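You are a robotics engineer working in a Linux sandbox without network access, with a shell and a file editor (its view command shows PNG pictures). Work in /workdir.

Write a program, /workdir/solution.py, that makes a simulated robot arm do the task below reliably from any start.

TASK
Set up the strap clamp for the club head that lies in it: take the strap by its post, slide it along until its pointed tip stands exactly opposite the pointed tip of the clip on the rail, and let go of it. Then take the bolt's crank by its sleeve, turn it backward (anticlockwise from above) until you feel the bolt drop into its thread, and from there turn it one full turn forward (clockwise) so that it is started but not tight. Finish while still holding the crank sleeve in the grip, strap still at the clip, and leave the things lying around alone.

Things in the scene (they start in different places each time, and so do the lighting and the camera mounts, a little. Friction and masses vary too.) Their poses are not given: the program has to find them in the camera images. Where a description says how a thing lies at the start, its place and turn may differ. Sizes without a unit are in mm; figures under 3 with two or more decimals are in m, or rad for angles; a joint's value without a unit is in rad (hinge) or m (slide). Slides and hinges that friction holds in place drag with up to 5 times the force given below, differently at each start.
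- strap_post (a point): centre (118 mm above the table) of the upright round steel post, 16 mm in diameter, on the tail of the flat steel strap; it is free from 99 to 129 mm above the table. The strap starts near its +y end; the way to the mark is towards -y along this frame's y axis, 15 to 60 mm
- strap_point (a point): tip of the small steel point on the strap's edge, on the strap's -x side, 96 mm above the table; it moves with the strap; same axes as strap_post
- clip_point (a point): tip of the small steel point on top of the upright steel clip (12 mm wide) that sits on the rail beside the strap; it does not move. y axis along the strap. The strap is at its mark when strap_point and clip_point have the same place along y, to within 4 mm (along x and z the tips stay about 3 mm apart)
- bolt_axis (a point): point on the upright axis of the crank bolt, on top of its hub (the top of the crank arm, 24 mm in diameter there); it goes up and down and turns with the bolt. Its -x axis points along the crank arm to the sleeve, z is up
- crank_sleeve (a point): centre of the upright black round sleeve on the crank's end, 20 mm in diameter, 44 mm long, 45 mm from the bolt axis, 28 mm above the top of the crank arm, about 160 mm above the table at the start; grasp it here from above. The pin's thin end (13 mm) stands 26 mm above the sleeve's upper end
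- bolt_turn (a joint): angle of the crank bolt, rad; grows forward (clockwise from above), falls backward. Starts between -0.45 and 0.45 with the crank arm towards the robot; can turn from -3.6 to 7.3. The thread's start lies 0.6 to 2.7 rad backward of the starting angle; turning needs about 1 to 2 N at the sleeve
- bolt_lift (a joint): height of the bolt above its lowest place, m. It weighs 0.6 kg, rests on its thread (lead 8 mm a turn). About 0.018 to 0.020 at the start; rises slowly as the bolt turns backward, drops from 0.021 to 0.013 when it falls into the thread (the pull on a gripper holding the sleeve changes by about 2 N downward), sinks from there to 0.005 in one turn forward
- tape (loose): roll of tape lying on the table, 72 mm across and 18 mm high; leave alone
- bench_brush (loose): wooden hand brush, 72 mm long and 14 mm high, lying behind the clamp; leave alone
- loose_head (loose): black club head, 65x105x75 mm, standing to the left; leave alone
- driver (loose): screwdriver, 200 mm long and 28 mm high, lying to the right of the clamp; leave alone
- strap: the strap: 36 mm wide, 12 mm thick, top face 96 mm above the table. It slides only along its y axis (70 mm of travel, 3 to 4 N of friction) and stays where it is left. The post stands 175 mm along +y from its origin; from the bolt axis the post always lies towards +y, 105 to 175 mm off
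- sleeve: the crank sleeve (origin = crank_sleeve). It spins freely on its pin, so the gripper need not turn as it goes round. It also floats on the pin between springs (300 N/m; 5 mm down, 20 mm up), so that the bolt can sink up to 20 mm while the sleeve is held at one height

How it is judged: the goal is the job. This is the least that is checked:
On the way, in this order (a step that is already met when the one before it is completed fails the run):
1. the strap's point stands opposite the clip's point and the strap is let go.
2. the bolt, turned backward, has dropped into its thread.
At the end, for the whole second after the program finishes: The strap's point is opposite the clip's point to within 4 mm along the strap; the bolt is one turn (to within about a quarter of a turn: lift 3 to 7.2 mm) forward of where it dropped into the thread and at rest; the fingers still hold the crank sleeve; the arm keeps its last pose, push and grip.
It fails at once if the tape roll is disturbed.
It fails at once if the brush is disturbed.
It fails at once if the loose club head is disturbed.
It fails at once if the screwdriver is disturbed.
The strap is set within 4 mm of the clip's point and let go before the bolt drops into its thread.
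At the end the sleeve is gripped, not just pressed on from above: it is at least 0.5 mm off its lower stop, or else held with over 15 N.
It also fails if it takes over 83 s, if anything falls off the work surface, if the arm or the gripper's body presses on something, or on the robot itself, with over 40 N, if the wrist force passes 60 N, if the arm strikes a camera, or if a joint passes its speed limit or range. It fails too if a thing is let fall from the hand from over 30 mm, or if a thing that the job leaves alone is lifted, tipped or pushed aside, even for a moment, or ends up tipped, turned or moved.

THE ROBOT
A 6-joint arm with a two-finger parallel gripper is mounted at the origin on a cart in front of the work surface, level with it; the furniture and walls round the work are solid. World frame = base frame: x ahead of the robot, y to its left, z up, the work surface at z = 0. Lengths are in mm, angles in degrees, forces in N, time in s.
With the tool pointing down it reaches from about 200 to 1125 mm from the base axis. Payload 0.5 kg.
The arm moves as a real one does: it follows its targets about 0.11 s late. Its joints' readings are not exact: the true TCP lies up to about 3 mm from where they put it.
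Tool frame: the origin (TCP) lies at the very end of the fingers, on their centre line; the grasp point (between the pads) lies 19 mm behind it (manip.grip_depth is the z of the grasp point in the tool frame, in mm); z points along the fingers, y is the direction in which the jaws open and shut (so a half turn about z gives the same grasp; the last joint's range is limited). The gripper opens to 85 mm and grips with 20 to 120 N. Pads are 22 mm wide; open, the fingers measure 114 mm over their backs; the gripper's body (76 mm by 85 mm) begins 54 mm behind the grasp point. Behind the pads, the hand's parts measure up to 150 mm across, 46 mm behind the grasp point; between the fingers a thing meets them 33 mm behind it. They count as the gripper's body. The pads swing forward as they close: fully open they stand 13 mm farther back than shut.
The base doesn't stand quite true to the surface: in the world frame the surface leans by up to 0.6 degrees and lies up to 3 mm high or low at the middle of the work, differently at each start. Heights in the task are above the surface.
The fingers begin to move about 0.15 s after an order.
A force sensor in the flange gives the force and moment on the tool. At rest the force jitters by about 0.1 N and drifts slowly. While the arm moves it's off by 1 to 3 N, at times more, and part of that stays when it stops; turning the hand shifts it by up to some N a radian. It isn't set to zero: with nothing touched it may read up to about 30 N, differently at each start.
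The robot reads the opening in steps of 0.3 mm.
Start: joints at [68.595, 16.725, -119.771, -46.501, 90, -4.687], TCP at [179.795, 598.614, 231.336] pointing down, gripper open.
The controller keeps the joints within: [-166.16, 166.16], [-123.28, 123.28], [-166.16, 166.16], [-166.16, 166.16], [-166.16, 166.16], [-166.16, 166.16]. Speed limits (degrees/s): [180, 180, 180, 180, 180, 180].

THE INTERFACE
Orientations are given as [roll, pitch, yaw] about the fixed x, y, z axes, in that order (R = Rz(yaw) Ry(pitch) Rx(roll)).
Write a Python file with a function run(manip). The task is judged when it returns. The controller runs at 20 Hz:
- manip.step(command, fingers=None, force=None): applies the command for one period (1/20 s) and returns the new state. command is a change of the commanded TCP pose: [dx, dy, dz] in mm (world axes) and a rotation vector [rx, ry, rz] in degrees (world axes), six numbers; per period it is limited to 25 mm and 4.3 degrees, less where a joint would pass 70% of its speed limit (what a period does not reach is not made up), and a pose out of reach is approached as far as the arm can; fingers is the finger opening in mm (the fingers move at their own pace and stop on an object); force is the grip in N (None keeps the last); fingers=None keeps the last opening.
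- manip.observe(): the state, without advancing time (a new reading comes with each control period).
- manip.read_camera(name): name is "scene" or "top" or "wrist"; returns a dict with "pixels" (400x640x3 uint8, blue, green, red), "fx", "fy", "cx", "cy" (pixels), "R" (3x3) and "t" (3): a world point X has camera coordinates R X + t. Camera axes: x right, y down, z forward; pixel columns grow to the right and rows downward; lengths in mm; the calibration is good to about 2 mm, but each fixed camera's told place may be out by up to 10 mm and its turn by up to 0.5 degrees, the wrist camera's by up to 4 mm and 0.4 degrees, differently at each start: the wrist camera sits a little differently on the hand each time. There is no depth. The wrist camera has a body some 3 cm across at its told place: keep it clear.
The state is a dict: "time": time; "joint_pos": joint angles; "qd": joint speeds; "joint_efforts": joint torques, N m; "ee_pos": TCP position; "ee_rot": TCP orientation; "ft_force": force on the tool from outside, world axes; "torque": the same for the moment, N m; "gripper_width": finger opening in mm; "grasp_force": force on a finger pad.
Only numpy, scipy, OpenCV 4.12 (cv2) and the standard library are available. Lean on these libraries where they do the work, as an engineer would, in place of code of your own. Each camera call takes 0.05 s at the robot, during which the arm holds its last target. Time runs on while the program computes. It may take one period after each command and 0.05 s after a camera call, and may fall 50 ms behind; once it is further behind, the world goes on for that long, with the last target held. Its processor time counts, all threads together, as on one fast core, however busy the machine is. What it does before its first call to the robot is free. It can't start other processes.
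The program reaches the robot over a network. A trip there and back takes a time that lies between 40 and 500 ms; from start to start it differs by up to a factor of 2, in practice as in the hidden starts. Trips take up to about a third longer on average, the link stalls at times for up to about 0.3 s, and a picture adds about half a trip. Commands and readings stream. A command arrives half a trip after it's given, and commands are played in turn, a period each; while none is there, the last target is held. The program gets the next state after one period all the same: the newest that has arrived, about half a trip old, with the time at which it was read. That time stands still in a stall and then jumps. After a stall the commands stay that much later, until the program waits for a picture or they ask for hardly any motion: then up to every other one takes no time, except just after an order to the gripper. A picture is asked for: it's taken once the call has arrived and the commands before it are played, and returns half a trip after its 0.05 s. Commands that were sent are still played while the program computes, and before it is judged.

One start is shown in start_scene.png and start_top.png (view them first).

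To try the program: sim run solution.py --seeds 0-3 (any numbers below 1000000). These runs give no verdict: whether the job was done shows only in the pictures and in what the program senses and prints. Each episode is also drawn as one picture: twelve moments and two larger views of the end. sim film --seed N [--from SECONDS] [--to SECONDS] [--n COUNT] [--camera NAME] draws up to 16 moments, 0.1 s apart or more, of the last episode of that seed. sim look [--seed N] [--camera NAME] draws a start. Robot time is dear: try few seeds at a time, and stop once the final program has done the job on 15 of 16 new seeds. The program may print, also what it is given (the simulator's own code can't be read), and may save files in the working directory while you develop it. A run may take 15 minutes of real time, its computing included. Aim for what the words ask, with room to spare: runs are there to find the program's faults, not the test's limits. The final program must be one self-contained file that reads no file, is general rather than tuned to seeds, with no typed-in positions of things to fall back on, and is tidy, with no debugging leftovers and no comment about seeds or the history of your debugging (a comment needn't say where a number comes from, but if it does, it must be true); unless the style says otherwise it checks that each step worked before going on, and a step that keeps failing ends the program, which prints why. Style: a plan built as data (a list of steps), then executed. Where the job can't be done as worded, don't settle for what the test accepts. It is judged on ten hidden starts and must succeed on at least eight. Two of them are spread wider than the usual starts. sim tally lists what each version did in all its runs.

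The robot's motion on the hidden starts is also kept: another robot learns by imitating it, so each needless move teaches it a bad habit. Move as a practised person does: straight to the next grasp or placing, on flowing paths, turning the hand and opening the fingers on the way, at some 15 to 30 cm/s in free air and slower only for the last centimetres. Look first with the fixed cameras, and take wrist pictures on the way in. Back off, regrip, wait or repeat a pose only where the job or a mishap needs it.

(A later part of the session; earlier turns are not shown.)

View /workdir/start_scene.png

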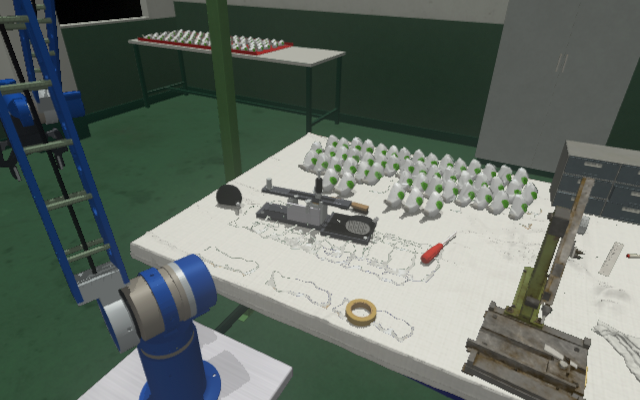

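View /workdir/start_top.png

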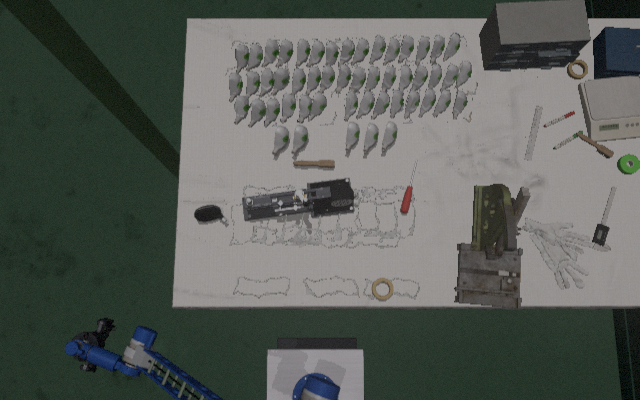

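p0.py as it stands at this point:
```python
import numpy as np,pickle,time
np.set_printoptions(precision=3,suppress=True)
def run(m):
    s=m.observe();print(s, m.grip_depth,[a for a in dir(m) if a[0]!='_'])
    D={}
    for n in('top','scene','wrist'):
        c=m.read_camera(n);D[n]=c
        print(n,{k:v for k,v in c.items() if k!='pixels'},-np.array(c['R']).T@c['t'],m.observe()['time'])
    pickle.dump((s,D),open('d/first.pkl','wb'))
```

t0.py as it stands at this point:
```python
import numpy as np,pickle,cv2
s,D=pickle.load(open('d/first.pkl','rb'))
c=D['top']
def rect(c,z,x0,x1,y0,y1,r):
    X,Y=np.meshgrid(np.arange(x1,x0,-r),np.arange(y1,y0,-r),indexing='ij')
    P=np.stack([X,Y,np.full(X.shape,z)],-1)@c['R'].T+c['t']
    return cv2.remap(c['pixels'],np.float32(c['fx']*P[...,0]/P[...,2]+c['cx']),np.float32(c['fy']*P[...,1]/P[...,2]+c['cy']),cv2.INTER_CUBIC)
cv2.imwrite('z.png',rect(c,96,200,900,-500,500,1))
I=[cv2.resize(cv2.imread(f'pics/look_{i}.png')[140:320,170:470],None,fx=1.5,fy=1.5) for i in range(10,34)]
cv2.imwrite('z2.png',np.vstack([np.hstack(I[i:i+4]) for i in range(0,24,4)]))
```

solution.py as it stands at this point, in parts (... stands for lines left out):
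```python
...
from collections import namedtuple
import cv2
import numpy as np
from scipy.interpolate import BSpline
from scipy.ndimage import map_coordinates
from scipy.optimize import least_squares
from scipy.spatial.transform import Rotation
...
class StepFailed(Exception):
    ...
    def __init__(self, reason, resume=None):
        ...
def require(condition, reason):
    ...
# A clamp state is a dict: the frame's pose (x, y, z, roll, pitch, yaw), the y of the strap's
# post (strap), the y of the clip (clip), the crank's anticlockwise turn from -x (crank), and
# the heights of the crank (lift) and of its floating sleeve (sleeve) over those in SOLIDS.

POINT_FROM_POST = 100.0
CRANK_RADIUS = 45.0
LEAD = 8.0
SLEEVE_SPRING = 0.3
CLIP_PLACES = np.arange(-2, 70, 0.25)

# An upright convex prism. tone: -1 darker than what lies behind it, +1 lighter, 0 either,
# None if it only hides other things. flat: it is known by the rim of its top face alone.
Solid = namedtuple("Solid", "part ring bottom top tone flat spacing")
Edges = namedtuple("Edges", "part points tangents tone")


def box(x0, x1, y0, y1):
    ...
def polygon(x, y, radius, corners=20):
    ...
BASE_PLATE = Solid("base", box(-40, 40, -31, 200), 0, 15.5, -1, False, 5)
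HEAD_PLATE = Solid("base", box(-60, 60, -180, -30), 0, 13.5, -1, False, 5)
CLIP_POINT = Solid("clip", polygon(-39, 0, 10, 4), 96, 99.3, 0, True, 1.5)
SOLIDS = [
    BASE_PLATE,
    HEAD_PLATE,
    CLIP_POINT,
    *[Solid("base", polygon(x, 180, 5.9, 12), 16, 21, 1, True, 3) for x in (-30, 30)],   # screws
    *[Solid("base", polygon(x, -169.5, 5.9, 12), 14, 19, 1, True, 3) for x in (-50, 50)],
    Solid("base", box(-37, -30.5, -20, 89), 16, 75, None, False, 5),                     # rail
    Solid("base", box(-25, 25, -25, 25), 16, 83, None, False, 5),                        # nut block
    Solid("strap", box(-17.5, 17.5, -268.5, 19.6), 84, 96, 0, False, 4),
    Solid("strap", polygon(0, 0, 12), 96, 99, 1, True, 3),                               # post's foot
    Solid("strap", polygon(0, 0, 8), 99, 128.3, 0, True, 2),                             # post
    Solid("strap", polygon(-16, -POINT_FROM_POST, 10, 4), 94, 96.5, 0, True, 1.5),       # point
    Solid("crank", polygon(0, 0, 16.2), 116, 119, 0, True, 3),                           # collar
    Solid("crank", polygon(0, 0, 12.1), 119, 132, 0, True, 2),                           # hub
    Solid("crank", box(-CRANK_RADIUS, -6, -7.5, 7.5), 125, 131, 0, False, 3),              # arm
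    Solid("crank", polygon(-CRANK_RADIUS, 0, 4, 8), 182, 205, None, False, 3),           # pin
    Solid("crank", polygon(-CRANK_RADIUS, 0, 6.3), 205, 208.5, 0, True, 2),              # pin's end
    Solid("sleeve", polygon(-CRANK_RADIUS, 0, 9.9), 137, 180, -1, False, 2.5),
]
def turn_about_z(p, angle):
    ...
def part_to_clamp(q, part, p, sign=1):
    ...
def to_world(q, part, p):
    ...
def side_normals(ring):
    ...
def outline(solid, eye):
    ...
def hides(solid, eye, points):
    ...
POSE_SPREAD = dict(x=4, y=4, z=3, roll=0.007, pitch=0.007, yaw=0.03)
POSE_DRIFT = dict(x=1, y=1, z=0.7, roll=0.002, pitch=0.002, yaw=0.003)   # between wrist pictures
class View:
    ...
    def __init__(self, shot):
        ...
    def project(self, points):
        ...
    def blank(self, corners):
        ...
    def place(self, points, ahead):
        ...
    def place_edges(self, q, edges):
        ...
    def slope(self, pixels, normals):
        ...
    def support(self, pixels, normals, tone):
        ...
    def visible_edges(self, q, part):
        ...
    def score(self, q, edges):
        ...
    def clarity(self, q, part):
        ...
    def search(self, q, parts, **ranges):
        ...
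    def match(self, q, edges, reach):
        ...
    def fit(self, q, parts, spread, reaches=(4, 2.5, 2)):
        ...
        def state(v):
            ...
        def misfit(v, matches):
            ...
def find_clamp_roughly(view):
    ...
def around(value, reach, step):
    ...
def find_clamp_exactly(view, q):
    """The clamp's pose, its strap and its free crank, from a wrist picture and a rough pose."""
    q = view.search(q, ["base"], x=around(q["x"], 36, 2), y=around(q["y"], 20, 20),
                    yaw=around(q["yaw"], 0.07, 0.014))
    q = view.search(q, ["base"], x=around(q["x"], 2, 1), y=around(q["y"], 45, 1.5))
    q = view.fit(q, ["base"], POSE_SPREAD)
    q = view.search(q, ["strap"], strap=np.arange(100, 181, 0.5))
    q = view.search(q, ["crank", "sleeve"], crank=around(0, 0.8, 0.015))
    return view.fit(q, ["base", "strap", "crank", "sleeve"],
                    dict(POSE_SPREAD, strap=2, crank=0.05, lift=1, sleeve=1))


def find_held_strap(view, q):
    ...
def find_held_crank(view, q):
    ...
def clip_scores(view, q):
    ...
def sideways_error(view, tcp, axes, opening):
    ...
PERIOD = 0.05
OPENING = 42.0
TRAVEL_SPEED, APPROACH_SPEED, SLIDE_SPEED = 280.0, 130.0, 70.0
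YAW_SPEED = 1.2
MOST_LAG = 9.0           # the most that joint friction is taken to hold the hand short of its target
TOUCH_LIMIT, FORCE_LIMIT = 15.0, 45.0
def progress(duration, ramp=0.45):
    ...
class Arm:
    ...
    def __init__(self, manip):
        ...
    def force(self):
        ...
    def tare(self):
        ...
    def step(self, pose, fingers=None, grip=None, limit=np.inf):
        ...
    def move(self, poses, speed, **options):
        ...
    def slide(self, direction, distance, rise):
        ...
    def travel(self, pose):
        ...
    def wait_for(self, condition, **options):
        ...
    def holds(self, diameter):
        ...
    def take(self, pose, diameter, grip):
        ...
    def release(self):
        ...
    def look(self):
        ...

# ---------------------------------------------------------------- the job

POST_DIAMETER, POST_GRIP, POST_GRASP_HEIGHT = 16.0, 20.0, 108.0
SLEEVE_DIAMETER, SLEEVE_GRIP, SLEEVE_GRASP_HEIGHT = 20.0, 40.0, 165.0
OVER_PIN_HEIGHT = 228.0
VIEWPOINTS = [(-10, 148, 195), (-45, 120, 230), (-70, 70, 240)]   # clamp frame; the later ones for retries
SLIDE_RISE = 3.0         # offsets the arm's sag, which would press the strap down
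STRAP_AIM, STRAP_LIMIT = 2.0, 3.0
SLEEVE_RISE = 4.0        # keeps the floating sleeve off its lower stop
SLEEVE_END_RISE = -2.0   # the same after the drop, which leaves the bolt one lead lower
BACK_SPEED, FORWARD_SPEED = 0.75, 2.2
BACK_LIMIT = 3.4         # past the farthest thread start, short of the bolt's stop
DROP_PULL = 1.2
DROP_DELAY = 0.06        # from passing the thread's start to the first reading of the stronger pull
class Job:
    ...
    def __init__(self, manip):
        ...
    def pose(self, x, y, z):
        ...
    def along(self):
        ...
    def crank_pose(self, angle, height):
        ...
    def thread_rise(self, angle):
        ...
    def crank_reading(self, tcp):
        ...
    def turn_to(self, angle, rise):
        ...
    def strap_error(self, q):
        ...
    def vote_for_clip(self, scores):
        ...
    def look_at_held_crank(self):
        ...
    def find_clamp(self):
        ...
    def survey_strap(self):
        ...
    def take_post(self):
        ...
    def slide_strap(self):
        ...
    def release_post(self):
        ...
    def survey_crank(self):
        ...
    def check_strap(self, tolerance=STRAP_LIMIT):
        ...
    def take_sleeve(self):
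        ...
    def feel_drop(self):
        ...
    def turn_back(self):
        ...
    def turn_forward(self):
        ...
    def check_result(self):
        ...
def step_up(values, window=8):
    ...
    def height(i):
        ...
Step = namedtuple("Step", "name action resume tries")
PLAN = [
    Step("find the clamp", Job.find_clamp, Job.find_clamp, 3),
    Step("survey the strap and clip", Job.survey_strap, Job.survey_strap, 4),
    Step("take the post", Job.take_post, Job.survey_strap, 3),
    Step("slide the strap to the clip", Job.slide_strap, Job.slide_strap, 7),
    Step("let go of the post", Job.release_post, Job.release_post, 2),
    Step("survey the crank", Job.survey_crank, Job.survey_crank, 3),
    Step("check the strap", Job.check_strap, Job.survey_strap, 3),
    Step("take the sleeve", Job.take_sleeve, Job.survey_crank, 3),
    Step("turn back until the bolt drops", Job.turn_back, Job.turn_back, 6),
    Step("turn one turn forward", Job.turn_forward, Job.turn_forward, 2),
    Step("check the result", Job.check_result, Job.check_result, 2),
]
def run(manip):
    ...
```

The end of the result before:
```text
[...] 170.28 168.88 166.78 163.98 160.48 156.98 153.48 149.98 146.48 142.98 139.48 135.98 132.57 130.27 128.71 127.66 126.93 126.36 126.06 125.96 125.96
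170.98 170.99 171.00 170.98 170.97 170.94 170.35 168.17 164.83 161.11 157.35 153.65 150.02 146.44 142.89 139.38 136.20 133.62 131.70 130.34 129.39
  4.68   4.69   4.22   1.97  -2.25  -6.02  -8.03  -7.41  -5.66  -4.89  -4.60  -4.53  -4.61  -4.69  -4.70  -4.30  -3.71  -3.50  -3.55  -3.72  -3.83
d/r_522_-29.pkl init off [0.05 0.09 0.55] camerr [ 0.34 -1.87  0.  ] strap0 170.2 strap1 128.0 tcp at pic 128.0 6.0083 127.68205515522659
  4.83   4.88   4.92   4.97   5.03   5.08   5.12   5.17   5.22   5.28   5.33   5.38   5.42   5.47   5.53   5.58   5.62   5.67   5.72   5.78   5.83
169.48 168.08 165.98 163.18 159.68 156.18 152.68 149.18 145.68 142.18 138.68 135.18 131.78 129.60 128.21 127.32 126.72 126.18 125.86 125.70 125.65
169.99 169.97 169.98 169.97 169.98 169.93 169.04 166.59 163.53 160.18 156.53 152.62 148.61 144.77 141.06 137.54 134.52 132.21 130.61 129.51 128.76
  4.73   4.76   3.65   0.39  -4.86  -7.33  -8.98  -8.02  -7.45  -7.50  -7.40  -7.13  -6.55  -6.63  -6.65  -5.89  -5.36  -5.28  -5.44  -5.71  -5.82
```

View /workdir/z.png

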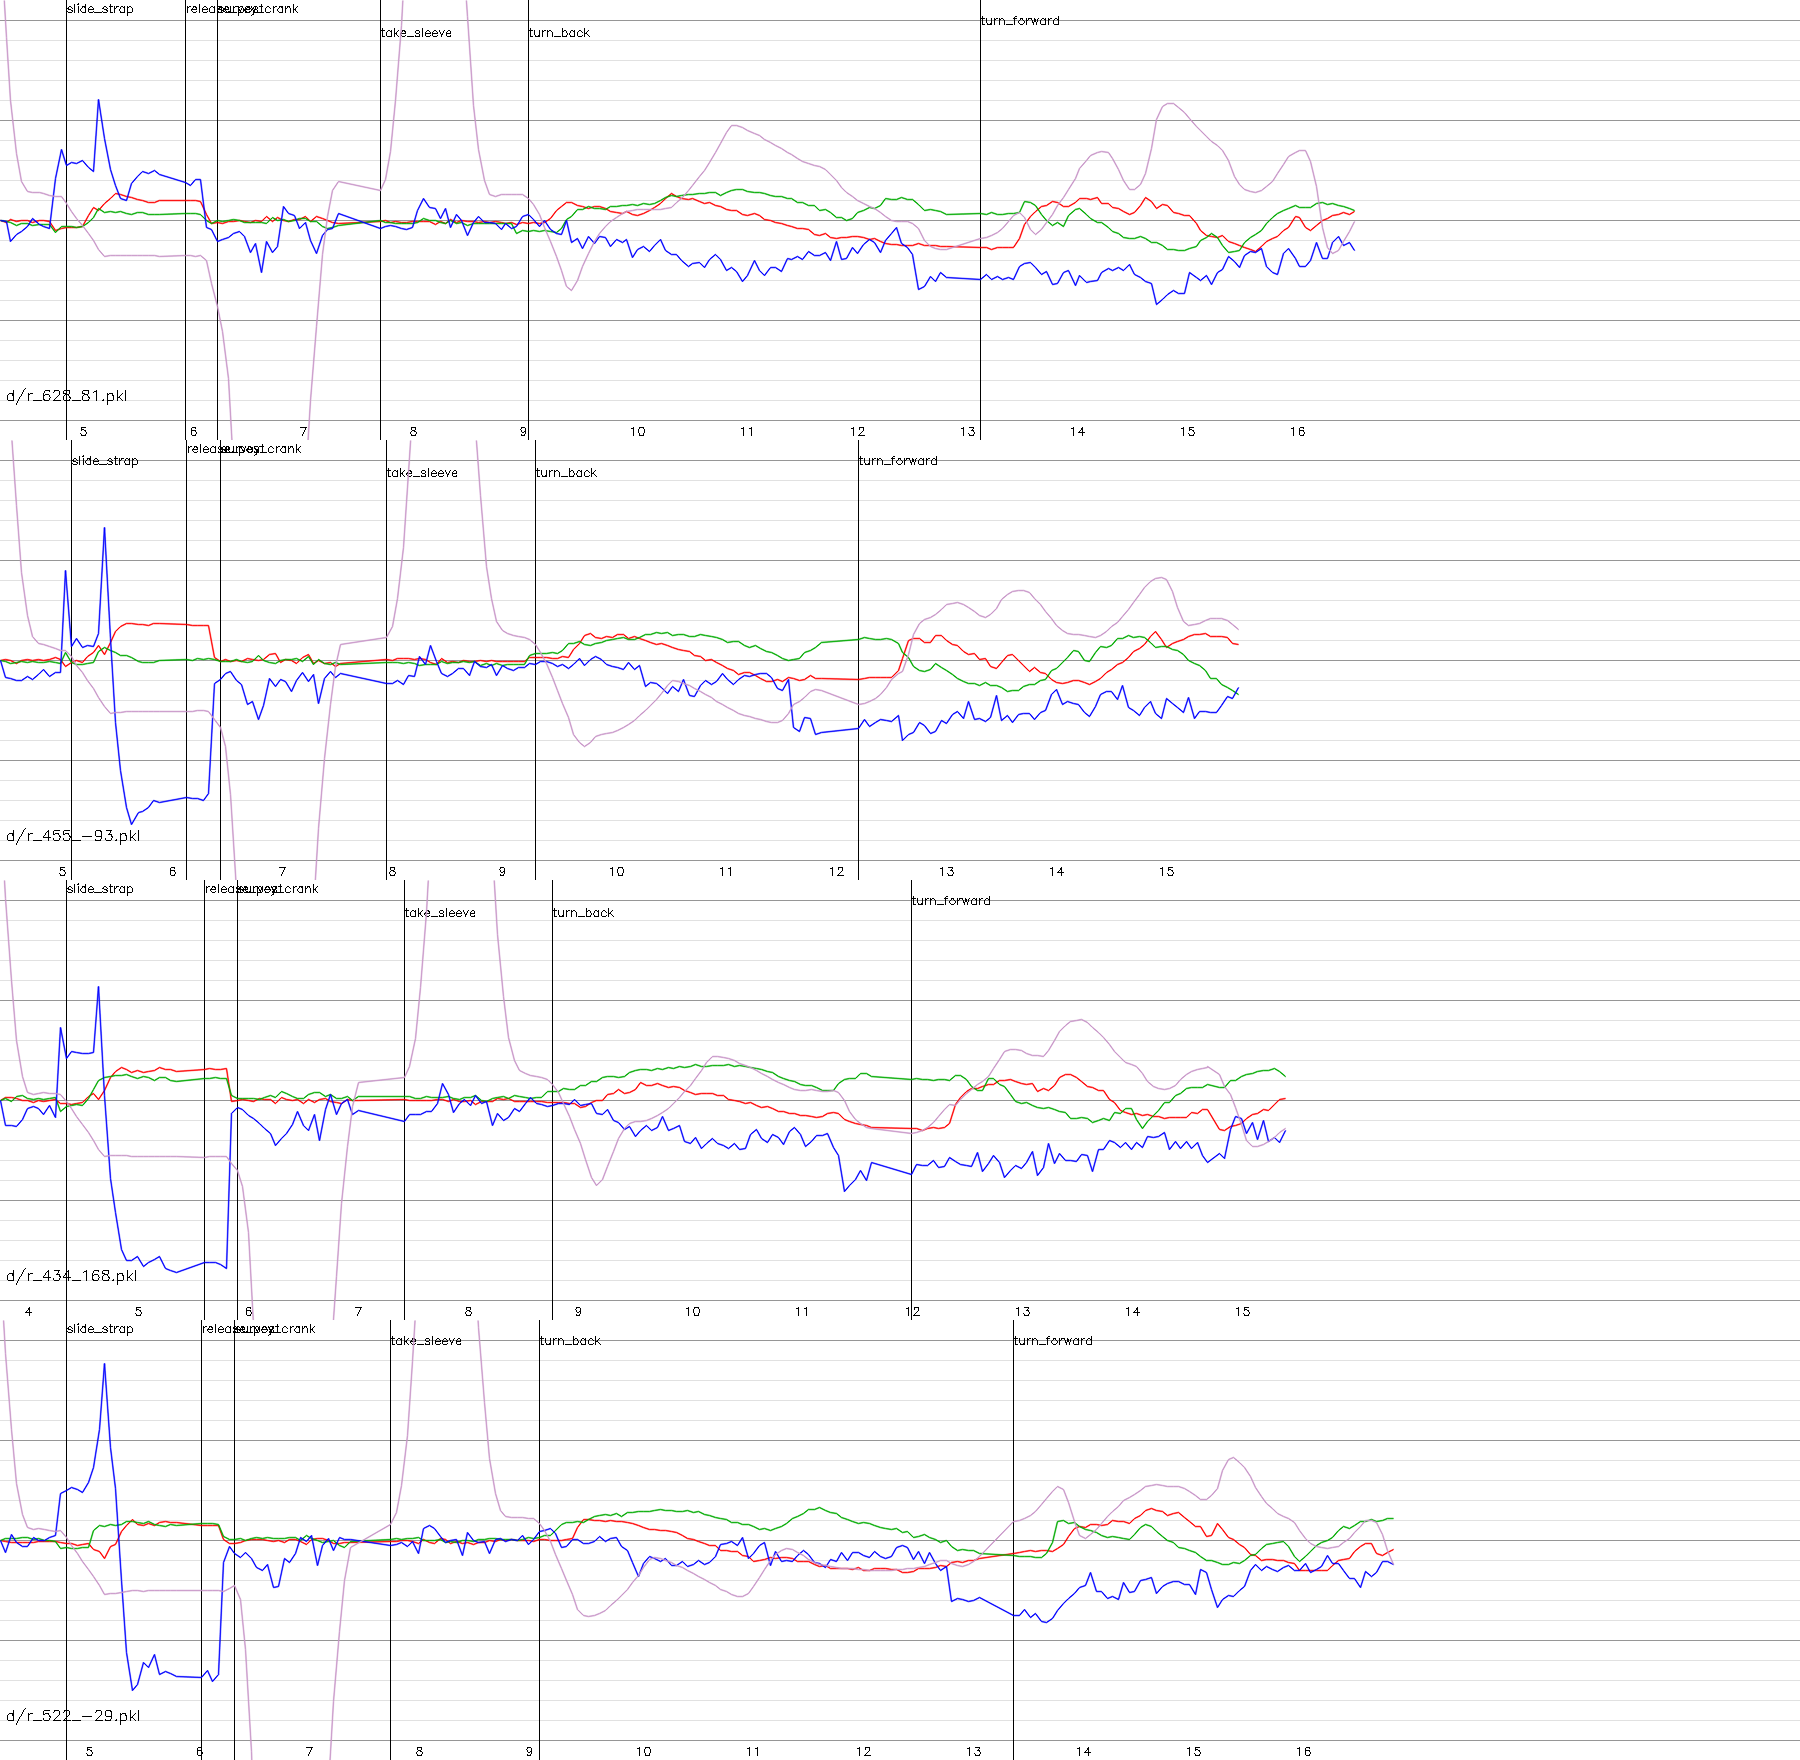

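```bash
cd /workdir; sed -i 's/^SLIDE_RISE = 3.0/SLIDE_RISE = 2.7/' solution.py; cat > t7.py <<'E'
from solution import *
import pickle,glob
rng=np.random.default_rng(0)
s,D=pickle.load(open('d/first.pkl','rb'));R=[]
for i in range(10,34):
    im=cv2.imread(f'pics/look_{i}.png');v=View(dict(D['top'],pixels=im));q,sc=find_clamp_roughly(v)
    cv2.fillConvexPoly(im,np.int32(v.project(to_world(q,'base',np.c_[box(-80,80,-200,220),np.zeros(4)]))),np.median(im[170:300,200:450],(0,1)).tolist())
    R.append((sc,find_clamp_roughly(View(dict(D['top'],pixels=im)))[1]))
print('top: clamp / best rival',np.round(R,2).T)
for f in sorted(glob.glob('d/r_*')):
    V,L,Q,P,d,qf=pickle.load(open(f,'rb'));q=Q[0][1]
    class M:
        i=1;g=1;n=0
        def read_camera(s,n):c=V[s.i][0];return dict(c,pixels=np.uint8(np.clip(c['pixels']*s.g+rng.normal(0,s.n,(400,640,3)),0,255)))
        def observe(s):return V[s.i][1]
    m=M();a=Arm(m);m.i=2;v,_=a.look();cs=clip_scores(v,q);bad=[]
    for k in range(16):
        m.g=rng.uniform(.5,1.3);m.n=3;v2,_=a.look();e=rng.uniform(-1,1,3)*[32,32,.06]
        r=find_clamp_exactly(v2,dict(x=q['x']+e[0],y=q['y']+e[1],z=0.,roll=0.,pitch=0.,yaw=q['yaw']+e[2],strap=165.,clip=60.,crank=0.,lift=0.,sleeve=0.))
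        r['clip']=CLIP_PLACES[clip_scores(v2,r).argmax()];err=[r[n]-q[n] for n in('x','y','strap')]+[r['clip']-qf['clip'],(r['crank']-q['crank'])*20]
        if max(map(abs,err))>1.5:bad.append((np.round(err,1).tolist(),round(float(v2.clarity(r,'base')),2)))
    q0,_=find_clamp_roughly(View(V[0][0]))
    print(f,'rough err',np.round([q0[n]-q[n] for n in('x','y','yaw')],2),'clip',cs.max().round(2),cs[abs(CLIP_PLACES-qf['clip'])>3.5].max().round(2),bad)
E
python3 t7.py
cat > inj.py <<'E'

_sl=Arm.slide;_n=[0,0]
def _s(s,d,x,r):_n[0]+=1;_sl(s,d,x+(5 if _n[0]==1 else 0),r)
Arm.slide=_s
_fd=Job.feel_drop
def _f(s):_fd(s);return len(s.pulls)==9
Job.feel_drop=_f
_h=Arm.take
def _t(s,p,d,g):_n[1]+=1;_h(s,p,d+(10 if _n[1] in(1,3) else 0),g)
Arm.take=_t
E
cat solution.py inj.py dbg.py > dev_faults.py; sim run dev_faults.py --seeds 25
```

```bash
cd /workdir; sed -n '/-- the arm/,$p' solution.py
```

```text
top: clamp / best rival [[0.84 0.85 0.8  0.87 0.83 0.83 0.83 0.77 0.82 0.83 0.86 0.81 0.84 0.81
  0.85 0.82 0.74 0.83 0.82 0.81 0.83 0.79 0.83 0.86]
 [0.17 0.18 0.26 0.2  0.2  0.27 0.18 0.23 0.19 0.24 0.18 0.18 0.22 0.2
  0.22 0.17 0.24 0.18 0.16 0.25 0.2  0.21 0.18 0.27]]
d/r_434_168.pkl rough err [ 0.2  -2.29  0.  ] clip 0.56 0.24 []
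d/r_455_-93.pkl rough err [-10.57  -1.13   0.  ] clip 0.57 0.18 []
d/r_483_-3.pkl rough err [ 5.75 -1.37 -0.02] clip 0.63 0.16 []
d/r_522_-29.pkl rough err [7.34 4.03 0.  ] clip 0.62 0.17 []
d/r_525_67.pkl rough err [-10.82  -1.36   0.  ] clip 0.65 0.21 [([1.7, 6.9, -7.4, -7.8, 5.6], 0.57)]
d/r_526_-38.pkl rough err [ 3.01 -6.09 -0.  ] clip 0.54 0.27 []
d/r_628_81.pkl rough err [ 1.49  4.96 -0.  ] clip 0.59 0.21 [([-3.8, -18.4, -0.6, 20.2, 4.6], 0.5)]
d/r_632_30.pkl rough err [-6.86  0.01 -0.01] clip 0.4 0.24 []
seed 25: ran (33.11 s, 0.88 s of it while the program computed)
  peaks (forces smoothed over 0.04 s; joint_speed as a share of its limit): {'wrist_N': 14.11, 'joint_speed': 0.18}
  printed:
    Trying again to take the post: the fingers closed to 15 mm on a part of 26 mm.
    Trying again to slide the strap to the clip: the strap's point is -3.5 mm from the clip's.
    Trying again to take the sleeve: the fingers closed to 18 mm on a part of 30 mm.
    Trying again to turn back until the bolt drops: the bolt has not dropped into its thread.
    Done: strap -0.5 mm from the clip, bolt 0.99 turns past the drop.
    d/r_632_-129.pkl yaw -4 lat 0.26 clip 21.75 straperr [44.5, 46.0, -3.5, -1.2, -0.5, -0.5, -0.4, -0.7, -0.5] lift [0.6, -1.9, -12.5] start -0.26 drop+ 2.36 over 1.34 top 3.3
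seed 25 drawn, picture: /workdir/pics/film_14_25.png
1 run
```

```text
# ---------------------------------------------------------------- the arm

PERIOD = 0.05
OPENING = 42.0
TRAVEL_SPEED, APPROACH_SPEED, SLIDE_SPEED = 280.0, 130.0, 70.0
YAW_SPEED = 1.2
MOST_LAG = 9.0           # the most that joint friction is taken to hold the hand short of its target
TOUCH_LIMIT, FORCE_LIMIT = 15.0, 45.0


def progress(duration, ramp=0.45):
    """Shares of a move done after each period: even speed between a smooth start and stop."""
    speed = np.convolve(np.ones(int(duration / PERIOD) + 1), np.hanning(round(ramp / PERIOD) + 2)[1:-1])
    return np.cumsum(speed) / speed.sum()


class Arm:
    """Streams poses (x, y, z, yaw) of the downward hand and keeps the newest reading."""

    def __init__(self, manip):
        self.manip = manip
        view = View(manip.read_camera("wrist"))
        self.state = manip.observe()
        axes = Rotation.from_euler("xyz", self.state["ee_rot"], degrees=True).as_matrix()
        self.axes_in_camera = view.R @ axes
        self.tcp_in_camera = view.R @ self.state["ee_pos"] + view.t
        self.target = np.r_[self.state["ee_pos"], np.radians(self.state["ee_rot"][2])]
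        self.sent = [self.target[:3]]
        self.delay = None           # periods from giving a target to reading the hand there
        self.camera_error = None    # where the wrist camera sees things, less where they are
        self.force_zero = np.array(self.state["ft_force"])

    @property
    def force(self):
        return self.state["ft_force"] - self.force_zero

    def tare(self):
        self.force_zero = np.array(self.state["ft_force"])

    def step(self, pose, fingers=None, grip=None, limit=np.inf):
        change, self.target = pose - self.target, pose
        self.sent.append(pose[:3])
        self.state = self.manip.step([*change[:3], 0, 0, np.degrees(change[3])], fingers, grip)
        load = np.linalg.norm(self.force)
        require(load < limit, f"the hand met a force of {load:.0f} N")

    def move(self, poses, speed, **options):
        """Follows the Bezier curve from the present target, with the poses as control points."""
        n = len(poses)
        curve = BSpline([0] * (n + 1) + [1] * (n + 1), [self.target, *poses], n)(np.linspace(0, 1, 200))
        legs = np.diff(curve, axis=0)
        times = np.maximum(np.linalg.norm(legs[:, :3], axis=1) / speed, abs(legs[:, 3]) / YAW_SPEED)
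        times = np.r_[0, np.cumsum(times)]
        behind = []
        for time in progress(times[-1]) * times[-1]:
            self.step(np.array([np.interp(time, times, c) for c in curve.T]), **options)
            behind.append(np.linalg.norm(self.sent[::-1] - self.state["ee_pos"], axis=1).argmin())
        if self.delay is None:      # the first move is long and fast, so it shows the delay best
            self.delay = int(np.median(behind))

    def slide(self, direction, distance, rise):
        """Moves the hand itself a distance, leading the target by the lag that friction causes."""
        goal = self.state["ee_pos"] + distance * direction
        speed = 0.0
        for count in range(round(3 / PERIOD)):
            acting = self.sent[-1 - self.delay]
            lag = np.clip((acting - self.state["ee_pos"]) @ direction, -MOST_LAG, MOST_LAG)
            left = (goal - self.target[:3]) @ direction + lag
            if left < 0.4 and (self.target[:3] - acting) @ direction < 1.5:
                break
            speed = np.clip(left / 0.16, 0, min(speed + SLIDE_SPEED / 5, SLIDE_SPEED))
            shift = direction * speed * PERIOD + [0, 0, rise / 8 if count < 8 else 0]
            self.step(self.target + [*shift, 0], limit=FORCE_LIMIT)

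    def travel(self, pose):
        """Arcs over to a pose with the fingers open, rising first and sinking last."""
        over = np.array([self.target, pose])
        over[:, 2] = over[:, 2].max()
        self.move([*over, pose], TRAVEL_SPEED, fingers=OPENING)

    def wait_for(self, condition, **options):
        for _ in range(round(2.5 / PERIOD)):
            self.step(self.target, **options)
            if condition():
                return True
        return False

    def holds(self, diameter):
        return self.state["grasp_force"] > 10 and abs(self.state["gripper_width"] - diameter) < 4

    def take(self, pose, diameter, grip):
        """Comes down round an upright cylinder and closes on it."""
        self.tare()
        above = pose + [0, 0, 0.6 * (self.target[2] - pose[2]), 0]
        self.move([above, pose], APPROACH_SPEED, limit=TOUCH_LIMIT)
        if not self.wait_for(lambda: self.holds(diameter), fingers=0, grip=grip):
            width = self.state["gripper_width"]
            self.release()
            raise StepFailed(f"the fingers closed to {width:.0f} mm on a part of {diameter:.0f} mm")

    def release(self):
        free = self.wait_for(lambda: self.state["grasp_force"] < 1 and self.state["gripper_width"] > 20,
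                             fingers=OPENING)
        require(free, "the fingers did not open")

    def look(self):
        """A wrist picture with the fingers blanked out, and the TCP's place when it was taken."""
        view = View(self.manip.read_camera("wrist"))
        self.state = self.manip.observe()
        tcp, axes = view.R.T @ (self.tcp_in_camera - view.t), view.R.T @ self.axes_in_camera
        width = self.state["gripper_width"]
        if self.camera_error is None:
            self.camera_error = axes[:, 1] * sideways_error(view, tcp, axes, width)
        out, back = np.array([[-1, 1], [14, 1], [14, -39], [33, -39], [57, -88], [-1, -88]]).T
        for side in (-1, 1):
            finger = np.c_[np.full(len(out), 9), side * (width / 2 + out), back]
            view.blank(tcp + self.camera_error + finger @ axes.T)
        return view, tcp


# ---------------------------------------------------------------- the job

POST_DIAMETER, POST_GRIP, POST_GRASP_HEIGHT = 16.0, 20.0, 108.0
SLEEVE_DIAMETER, SLEEVE_GRIP, SLEEVE_GRASP_HEIGHT = 20.0, 40.0, 165.0
OVER_PIN_HEIGHT = 228.0
VIEWPOINTS = [(-10, 148, 195), (-45, 120, 230), (-70, 70, 240)]   # clamp frame; the later ones for retries
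SLIDE_RISE = 2.7         # offsets the arm's sag, which would press the strap down
STRAP_AIM, STRAP_LIMIT = 2.0, 3.0
SLEEVE_RISE = 4.0        # keeps the floating sleeve off its lower stop
SLEEVE_END_RISE = -2.0   # the same after the drop, which leaves the bolt one lead lower
BACK_SPEED, FORWARD_SPEED = 0.75, 2.2
BACK_LIMIT = 3.4         # past the farthest thread start, short of the bolt's stop
DROP_PULL = 1.2
DROP_DELAY = 0.06        # from passing the thread's start to the first reading of the stronger pull


class Job:
    """The steps of the job. Each checks its own result and raises StepFailed if it is wrong."""

    def __init__(self, manip):
        self.manip = manip
        self.arm = None
        self.clamp = None
        self.views_tried = 0
        self.clip_votes = np.zeros(len(CLIP_PLACES))
        self.slide_rise = 0.0
        self.angle = None       # commanded crank angle
        self.grasp_angle = None
        self.grasp_lift = None
        self.drop_angle = None
        self.pulls = {}         # time of reading: (crank angle, downward pull of the bolt)

    def pose(self, x, y, z):
        """The hand's pose at a point of the clamp frame, its jaws opening along the strap."""
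        error = 0 if self.arm.camera_error is None else self.arm.camera_error
        return np.r_[to_world(self.clamp, "base", (x, y, z)) - error, self.clamp["yaw"]]

    def along(self):
        return (self.pose(0, 1, 0) - self.pose(0, 0, 0))[:3]

    def crank_pose(self, angle, height):
        return self.pose(*turn_about_z((-CRANK_RADIUS, 0, height), angle))

    def thread_rise(self, angle):
        return LEAD * (angle - self.grasp_angle) / (2 * np.pi)

    def crank_reading(self, tcp):
        """The crank's angle, and the sleeve's rise since it was taken, for a TCP that holds it."""
        x, y, z = turn_about_z(tcp - self.pose(0, 0, SLEEVE_GRASP_HEIGHT)[:3], -self.clamp["yaw"] - self.angle)
        return self.angle + np.arctan2(-y, -x), z

    def turn_to(self, angle, rise):
        self.angle = angle
        height = SLEEVE_GRASP_HEIGHT + self.thread_rise(angle) + rise
        self.arm.step(self.crank_pose(angle, height), limit=FORCE_LIMIT)

    def strap_error(self, q):
        return q["strap"] - POINT_FROM_POST - self.clamp["clip"]

    def vote_for_clip(self, scores):
        self.clip_votes += scores ** 2
        self.clamp["clip"] = CLIP_PLACES[self.clip_votes.argmax()]

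    def look_at_held_crank(self):
        """The clamp's state, and how far the bolt is below the ramp on which it started."""
        view, tcp = self.arm.look()
        require(self.arm.holds(SLEEVE_DIAMETER), "the sleeve slipped out of the fingers")
        angle, rise = self.crank_reading(tcp)
        q = find_held_crank(view, dict(self.clamp, crank=angle, sleeve=self.clamp["sleeve"] + rise))
        return q, self.grasp_lift + self.thread_rise(q["crank"]) - q["lift"]

    def find_clamp(self):
        self.clamp, score = find_clamp_roughly(View(self.manip.read_camera("top")))
        require(score > 0.4, "the top camera shows no clamp")
        self.arm = Arm(self.manip)

    def survey_strap(self):
        self.arm.travel(self.pose(*VIEWPOINTS[self.views_tried % len(VIEWPOINTS)]))
        self.views_tried += 1
        view, _ = self.arm.look()
        q = find_clamp_exactly(view, self.clamp)
        require(view.clarity(q, "base") > 0.45 and view.clarity(q, "strap") > 0.3, "the clamp is not clearly seen")
        self.clamp = q
        self.vote_for_clip(clip_scores(view, q))
        rival = self.clip_votes[abs(CLIP_PLACES - self.clamp["clip"]) > 3].max()
        require(self.clip_votes.max() > 1.4 * rival, "the clip's point is not clearly seen")

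    def take_post(self):
        self.arm.take(self.pose(0, self.clamp["strap"], POST_GRASP_HEIGHT), POST_DIAMETER, POST_GRIP)
        self.clamp["strap"] = (self.arm.state["ee_pos"] - self.pose(0, 0, POST_GRASP_HEIGHT)[:3]) @ self.along()
        self.slide_rise = SLIDE_RISE

    def slide_strap(self):
        way = -self.strap_error(self.clamp)
        try:
            self.arm.slide(np.sign(way) * self.along(), abs(way), self.slide_rise)
            self.slide_rise = 0.0
            view, _ = self.arm.look()
            require(self.arm.holds(POST_DIAMETER), "the post slipped out of the fingers")
        except StepFailed as failure:
            self.arm.release()
            raise StepFailed(str(failure), resume=Job.survey_strap) from failure
        q = find_held_strap(view, dict(self.clamp, strap=self.clamp["strap"] + way))
        self.clamp["strap"] = q["strap"]
        self.vote_for_clip(clip_scores(view, q))
        self.check_strap(STRAP_AIM)

    def release_post(self):
        self.arm.release()

    def survey_crank(self):
        self.arm.travel(self.crank_pose(self.clamp["crank"], OVER_PIN_HEIGHT))
        view, _ = self.arm.look()
        q = find_clamp_exactly(view, self.clamp)
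        require(view.clarity(q, "base") > 0.45 and view.clarity(q, "sleeve") > 0.4, "the crank is not clearly seen")
        self.clamp = q
        self.vote_for_clip(clip_scores(view, q))

    def check_strap(self, tolerance=STRAP_LIMIT):
        error = self.strap_error(self.clamp)
        require(abs(error) < tolerance, f"the strap's point is {error:+.1f} mm from the clip's")

    def take_sleeve(self):
        self.angle = self.grasp_angle = self.clamp["crank"]
        self.grasp_lift = self.clamp["lift"]
        self.arm.take(self.crank_pose(self.angle, SLEEVE_GRASP_HEIGHT), SLEEVE_DIAMETER, SLEEVE_GRIP)

    def feel_drop(self):
        """Logs the pull on the hand, less the part due to its own rise. True if it has just jumped."""
        angle, rise = self.crank_reading(self.arm.state["ee_pos"])
        pull = -self.arm.force[2] - SLEEVE_SPRING * (rise - self.thread_rise(angle))
        self.pulls[self.arm.state["time"]] = angle, pull
        pulls = [p for _, p in self.pulls.values()]
        return (len(pulls) > 12 and angle > self.grasp_angle + 0.45
                and np.median(pulls[-5:]) - np.median(pulls[-24:-7]) > DROP_PULL)

    def turn_back(self):
        """Turns backward until the drop is felt; a picture of the bolt's height confirms it."""
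        speed, felt, change = 0.0, False, BACK_SPEED / 4
        while True:
            if self.feel_drop() and speed >= BACK_SPEED:
                felt = True
            speed = speed - change if felt or self.angle > BACK_LIMIT else min(speed + change, BACK_SPEED)
            if speed <= 0:
                break
            angle = self.angle + speed * PERIOD
            self.turn_to(angle, SLEEVE_RISE * min((angle - self.grasp_angle) / 0.25, 1))
        _, sunk = self.look_at_held_crank()
        require(sunk > LEAD / 2, "the bolt has not dropped into its thread")
        self.feel_drop()
        angles, pulls = np.array(list(self.pulls.values())).T
        self.drop_angle = angles[step_up(pulls)] - BACK_SPEED * DROP_DELAY

    def turn_forward(self):
        """Turns to one turn past the drop, sinking with the bolt so as not to lift it."""
        start, way = self.angle, self.drop_angle - 2 * np.pi - self.angle
        rise = self.crank_reading(self.arm.target[:3])[1] - self.thread_rise(start)
        for share in progress(abs(way) / FORWARD_SPEED):
            self.turn_to(start + way * share, rise + (SLEEVE_END_RISE - rise) * min(3 * share, 1))

    def check_result(self):
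        q, sunk = self.look_at_held_crank()
        turns = (self.drop_angle - q["crank"]) / (2 * np.pi)
        require(abs(turns - 1) < 0.1, f"the bolt is {turns:.2f} turns past the drop")
        require(sunk > LEAD / 2, "the bolt has not followed its thread down")
        self.clamp["strap"] = q["strap"]
        self.check_strap()
        print(f"Done: strap {self.strap_error(q):+.1f} mm from the clip, bolt {turns:.2f} turns past the drop.")


def step_up(values, window=8):
    """The index at which a series steps up most over both its recent and its usual level."""
    def height(i):
        return values[i:i + window].mean() - max(values[i - window:i].mean(), np.median(values[:i]))

    return max(range(window, len(values) - 1), key=height)


# resume: the action from which the plan goes on after the step has failed.
Step = namedtuple("Step", "name action resume tries")

PLAN = [
    Step("find the clamp", Job.find_clamp, Job.find_clamp, 3),
    Step("survey the strap and clip", Job.survey_strap, Job.survey_strap, 4),
    Step("take the post", Job.take_post, Job.survey_strap, 3),
    Step("slide the strap to the clip", Job.slide_strap, Job.slide_strap, 7),
    Step("let go of the post", Job.release_post, Job.release_post, 2),
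    Step("survey the crank", Job.survey_crank, Job.survey_crank, 3),
    Step("check the strap", Job.check_strap, Job.survey_strap, 3),
    Step("take the sleeve", Job.take_sleeve, Job.survey_crank, 3),
    Step("turn back until the bolt drops", Job.turn_back, Job.turn_back, 6),
    Step("turn one turn forward", Job.turn_forward, Job.turn_forward, 2),
    Step("check the result", Job.check_result, Job.check_result, 2),
]


def run(manip):
    job = Job(manip)
    actions = [step.action for step in PLAN]
    failures = [0] * len(PLAN)
    index = 0
    while index < len(PLAN):
        step = PLAN[index]
        try:
            step.action(job)
            index += 1
        except StepFailed as failure:
            failures[index] += 1
            if failures[index] == step.tries:
                print(f"Stopped: could not {step.name}: {failure}.")
                return
            print(f"Trying again to {step.name}: {failure}.")
            index = actions.index(failure.resume or step.resume)
```

```bash
cd /workdir; python3 - <<'E'
s=open('solution.py').read()
def rep(a,b):
    global s
    assert s.count(a)==1,a
    s=s.replace(a,b)
rep('''    q = view.search(q, ["base"], x=around(q["x"], 36, 2), y=around(q["y"], 20, 20),
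                    yaw=around(q["yaw"], 0.07, 0.014))
    q = view.search(q, ["base"], x=around(q["x"], 2, 1), y=around(q["y"], 45, 1.5))
''','''    for reach, step in ((39, 1.5), (10, 1)):
        q = view.search(q, ["base"], x=around(q["x"], reach, step), yaw=around(q["yaw"], 0.08, 0.008))
        q = view.search(q, ["base"], x=around(q["x"], 15, 1.5), y=around(q["y"], 45, 1.5))
''')
rep('SLEEVE_SPRING = 0.3\n','SLEEVE_SPRING = 0.3\nMODEL_LIFT = 18.3        # height of the bolt in SOLIDS above its lowest place\n')
rep('''        print(f"Done: strap {self.strap_error(q):+.1f} mm from the clip, bolt {turns:.2f} turns past the drop.")''','''        print(f"Done: strap {self.strap_error(q):+.1f} mm from the clip; bolt {turns:.2f} turns past the drop, "
              f"about {MODEL_LIFT + q['lift']:.1f} mm above its lowest place.")''')
s=s.replace('"base") > 0.45','"base") > 0.52')
open('solution.py','w').write(s)
E
python3 t7.py | tail -9
```

```text
d/r_434_168.pkl rough err [ 0.2  -2.29  0.  ] clip 0.56 0.24 []
d/r_455_-93.pkl rough err [-10.57  -1.13   0.  ] clip 0.57 0.18 []
d/r_483_-3.pkl rough err [ 5.75 -1.37 -0.02] clip 0.63 0.16 []
d/r_522_-29.pkl rough err [7.34 4.03 0.  ] clip 0.62 0.17 []
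d/r_525_67.pkl rough err [-10.82  -1.36   0.  ] clip 0.65 0.21 []
d/r_526_-38.pkl rough err [ 3.01 -6.09 -0.  ] clip 0.54 0.27 []
d/r_628_81.pkl rough err [ 1.49  4.96 -0.  ] clip 0.59 0.21 []
d/r_632_-129.pkl rough err [-12.08 -10.24   0.  ] clip 0.54 0.18 []
d/r_632_30.pkl rough err [-6.86  0.01 -0.01] clip 0.4 0.24 []
```

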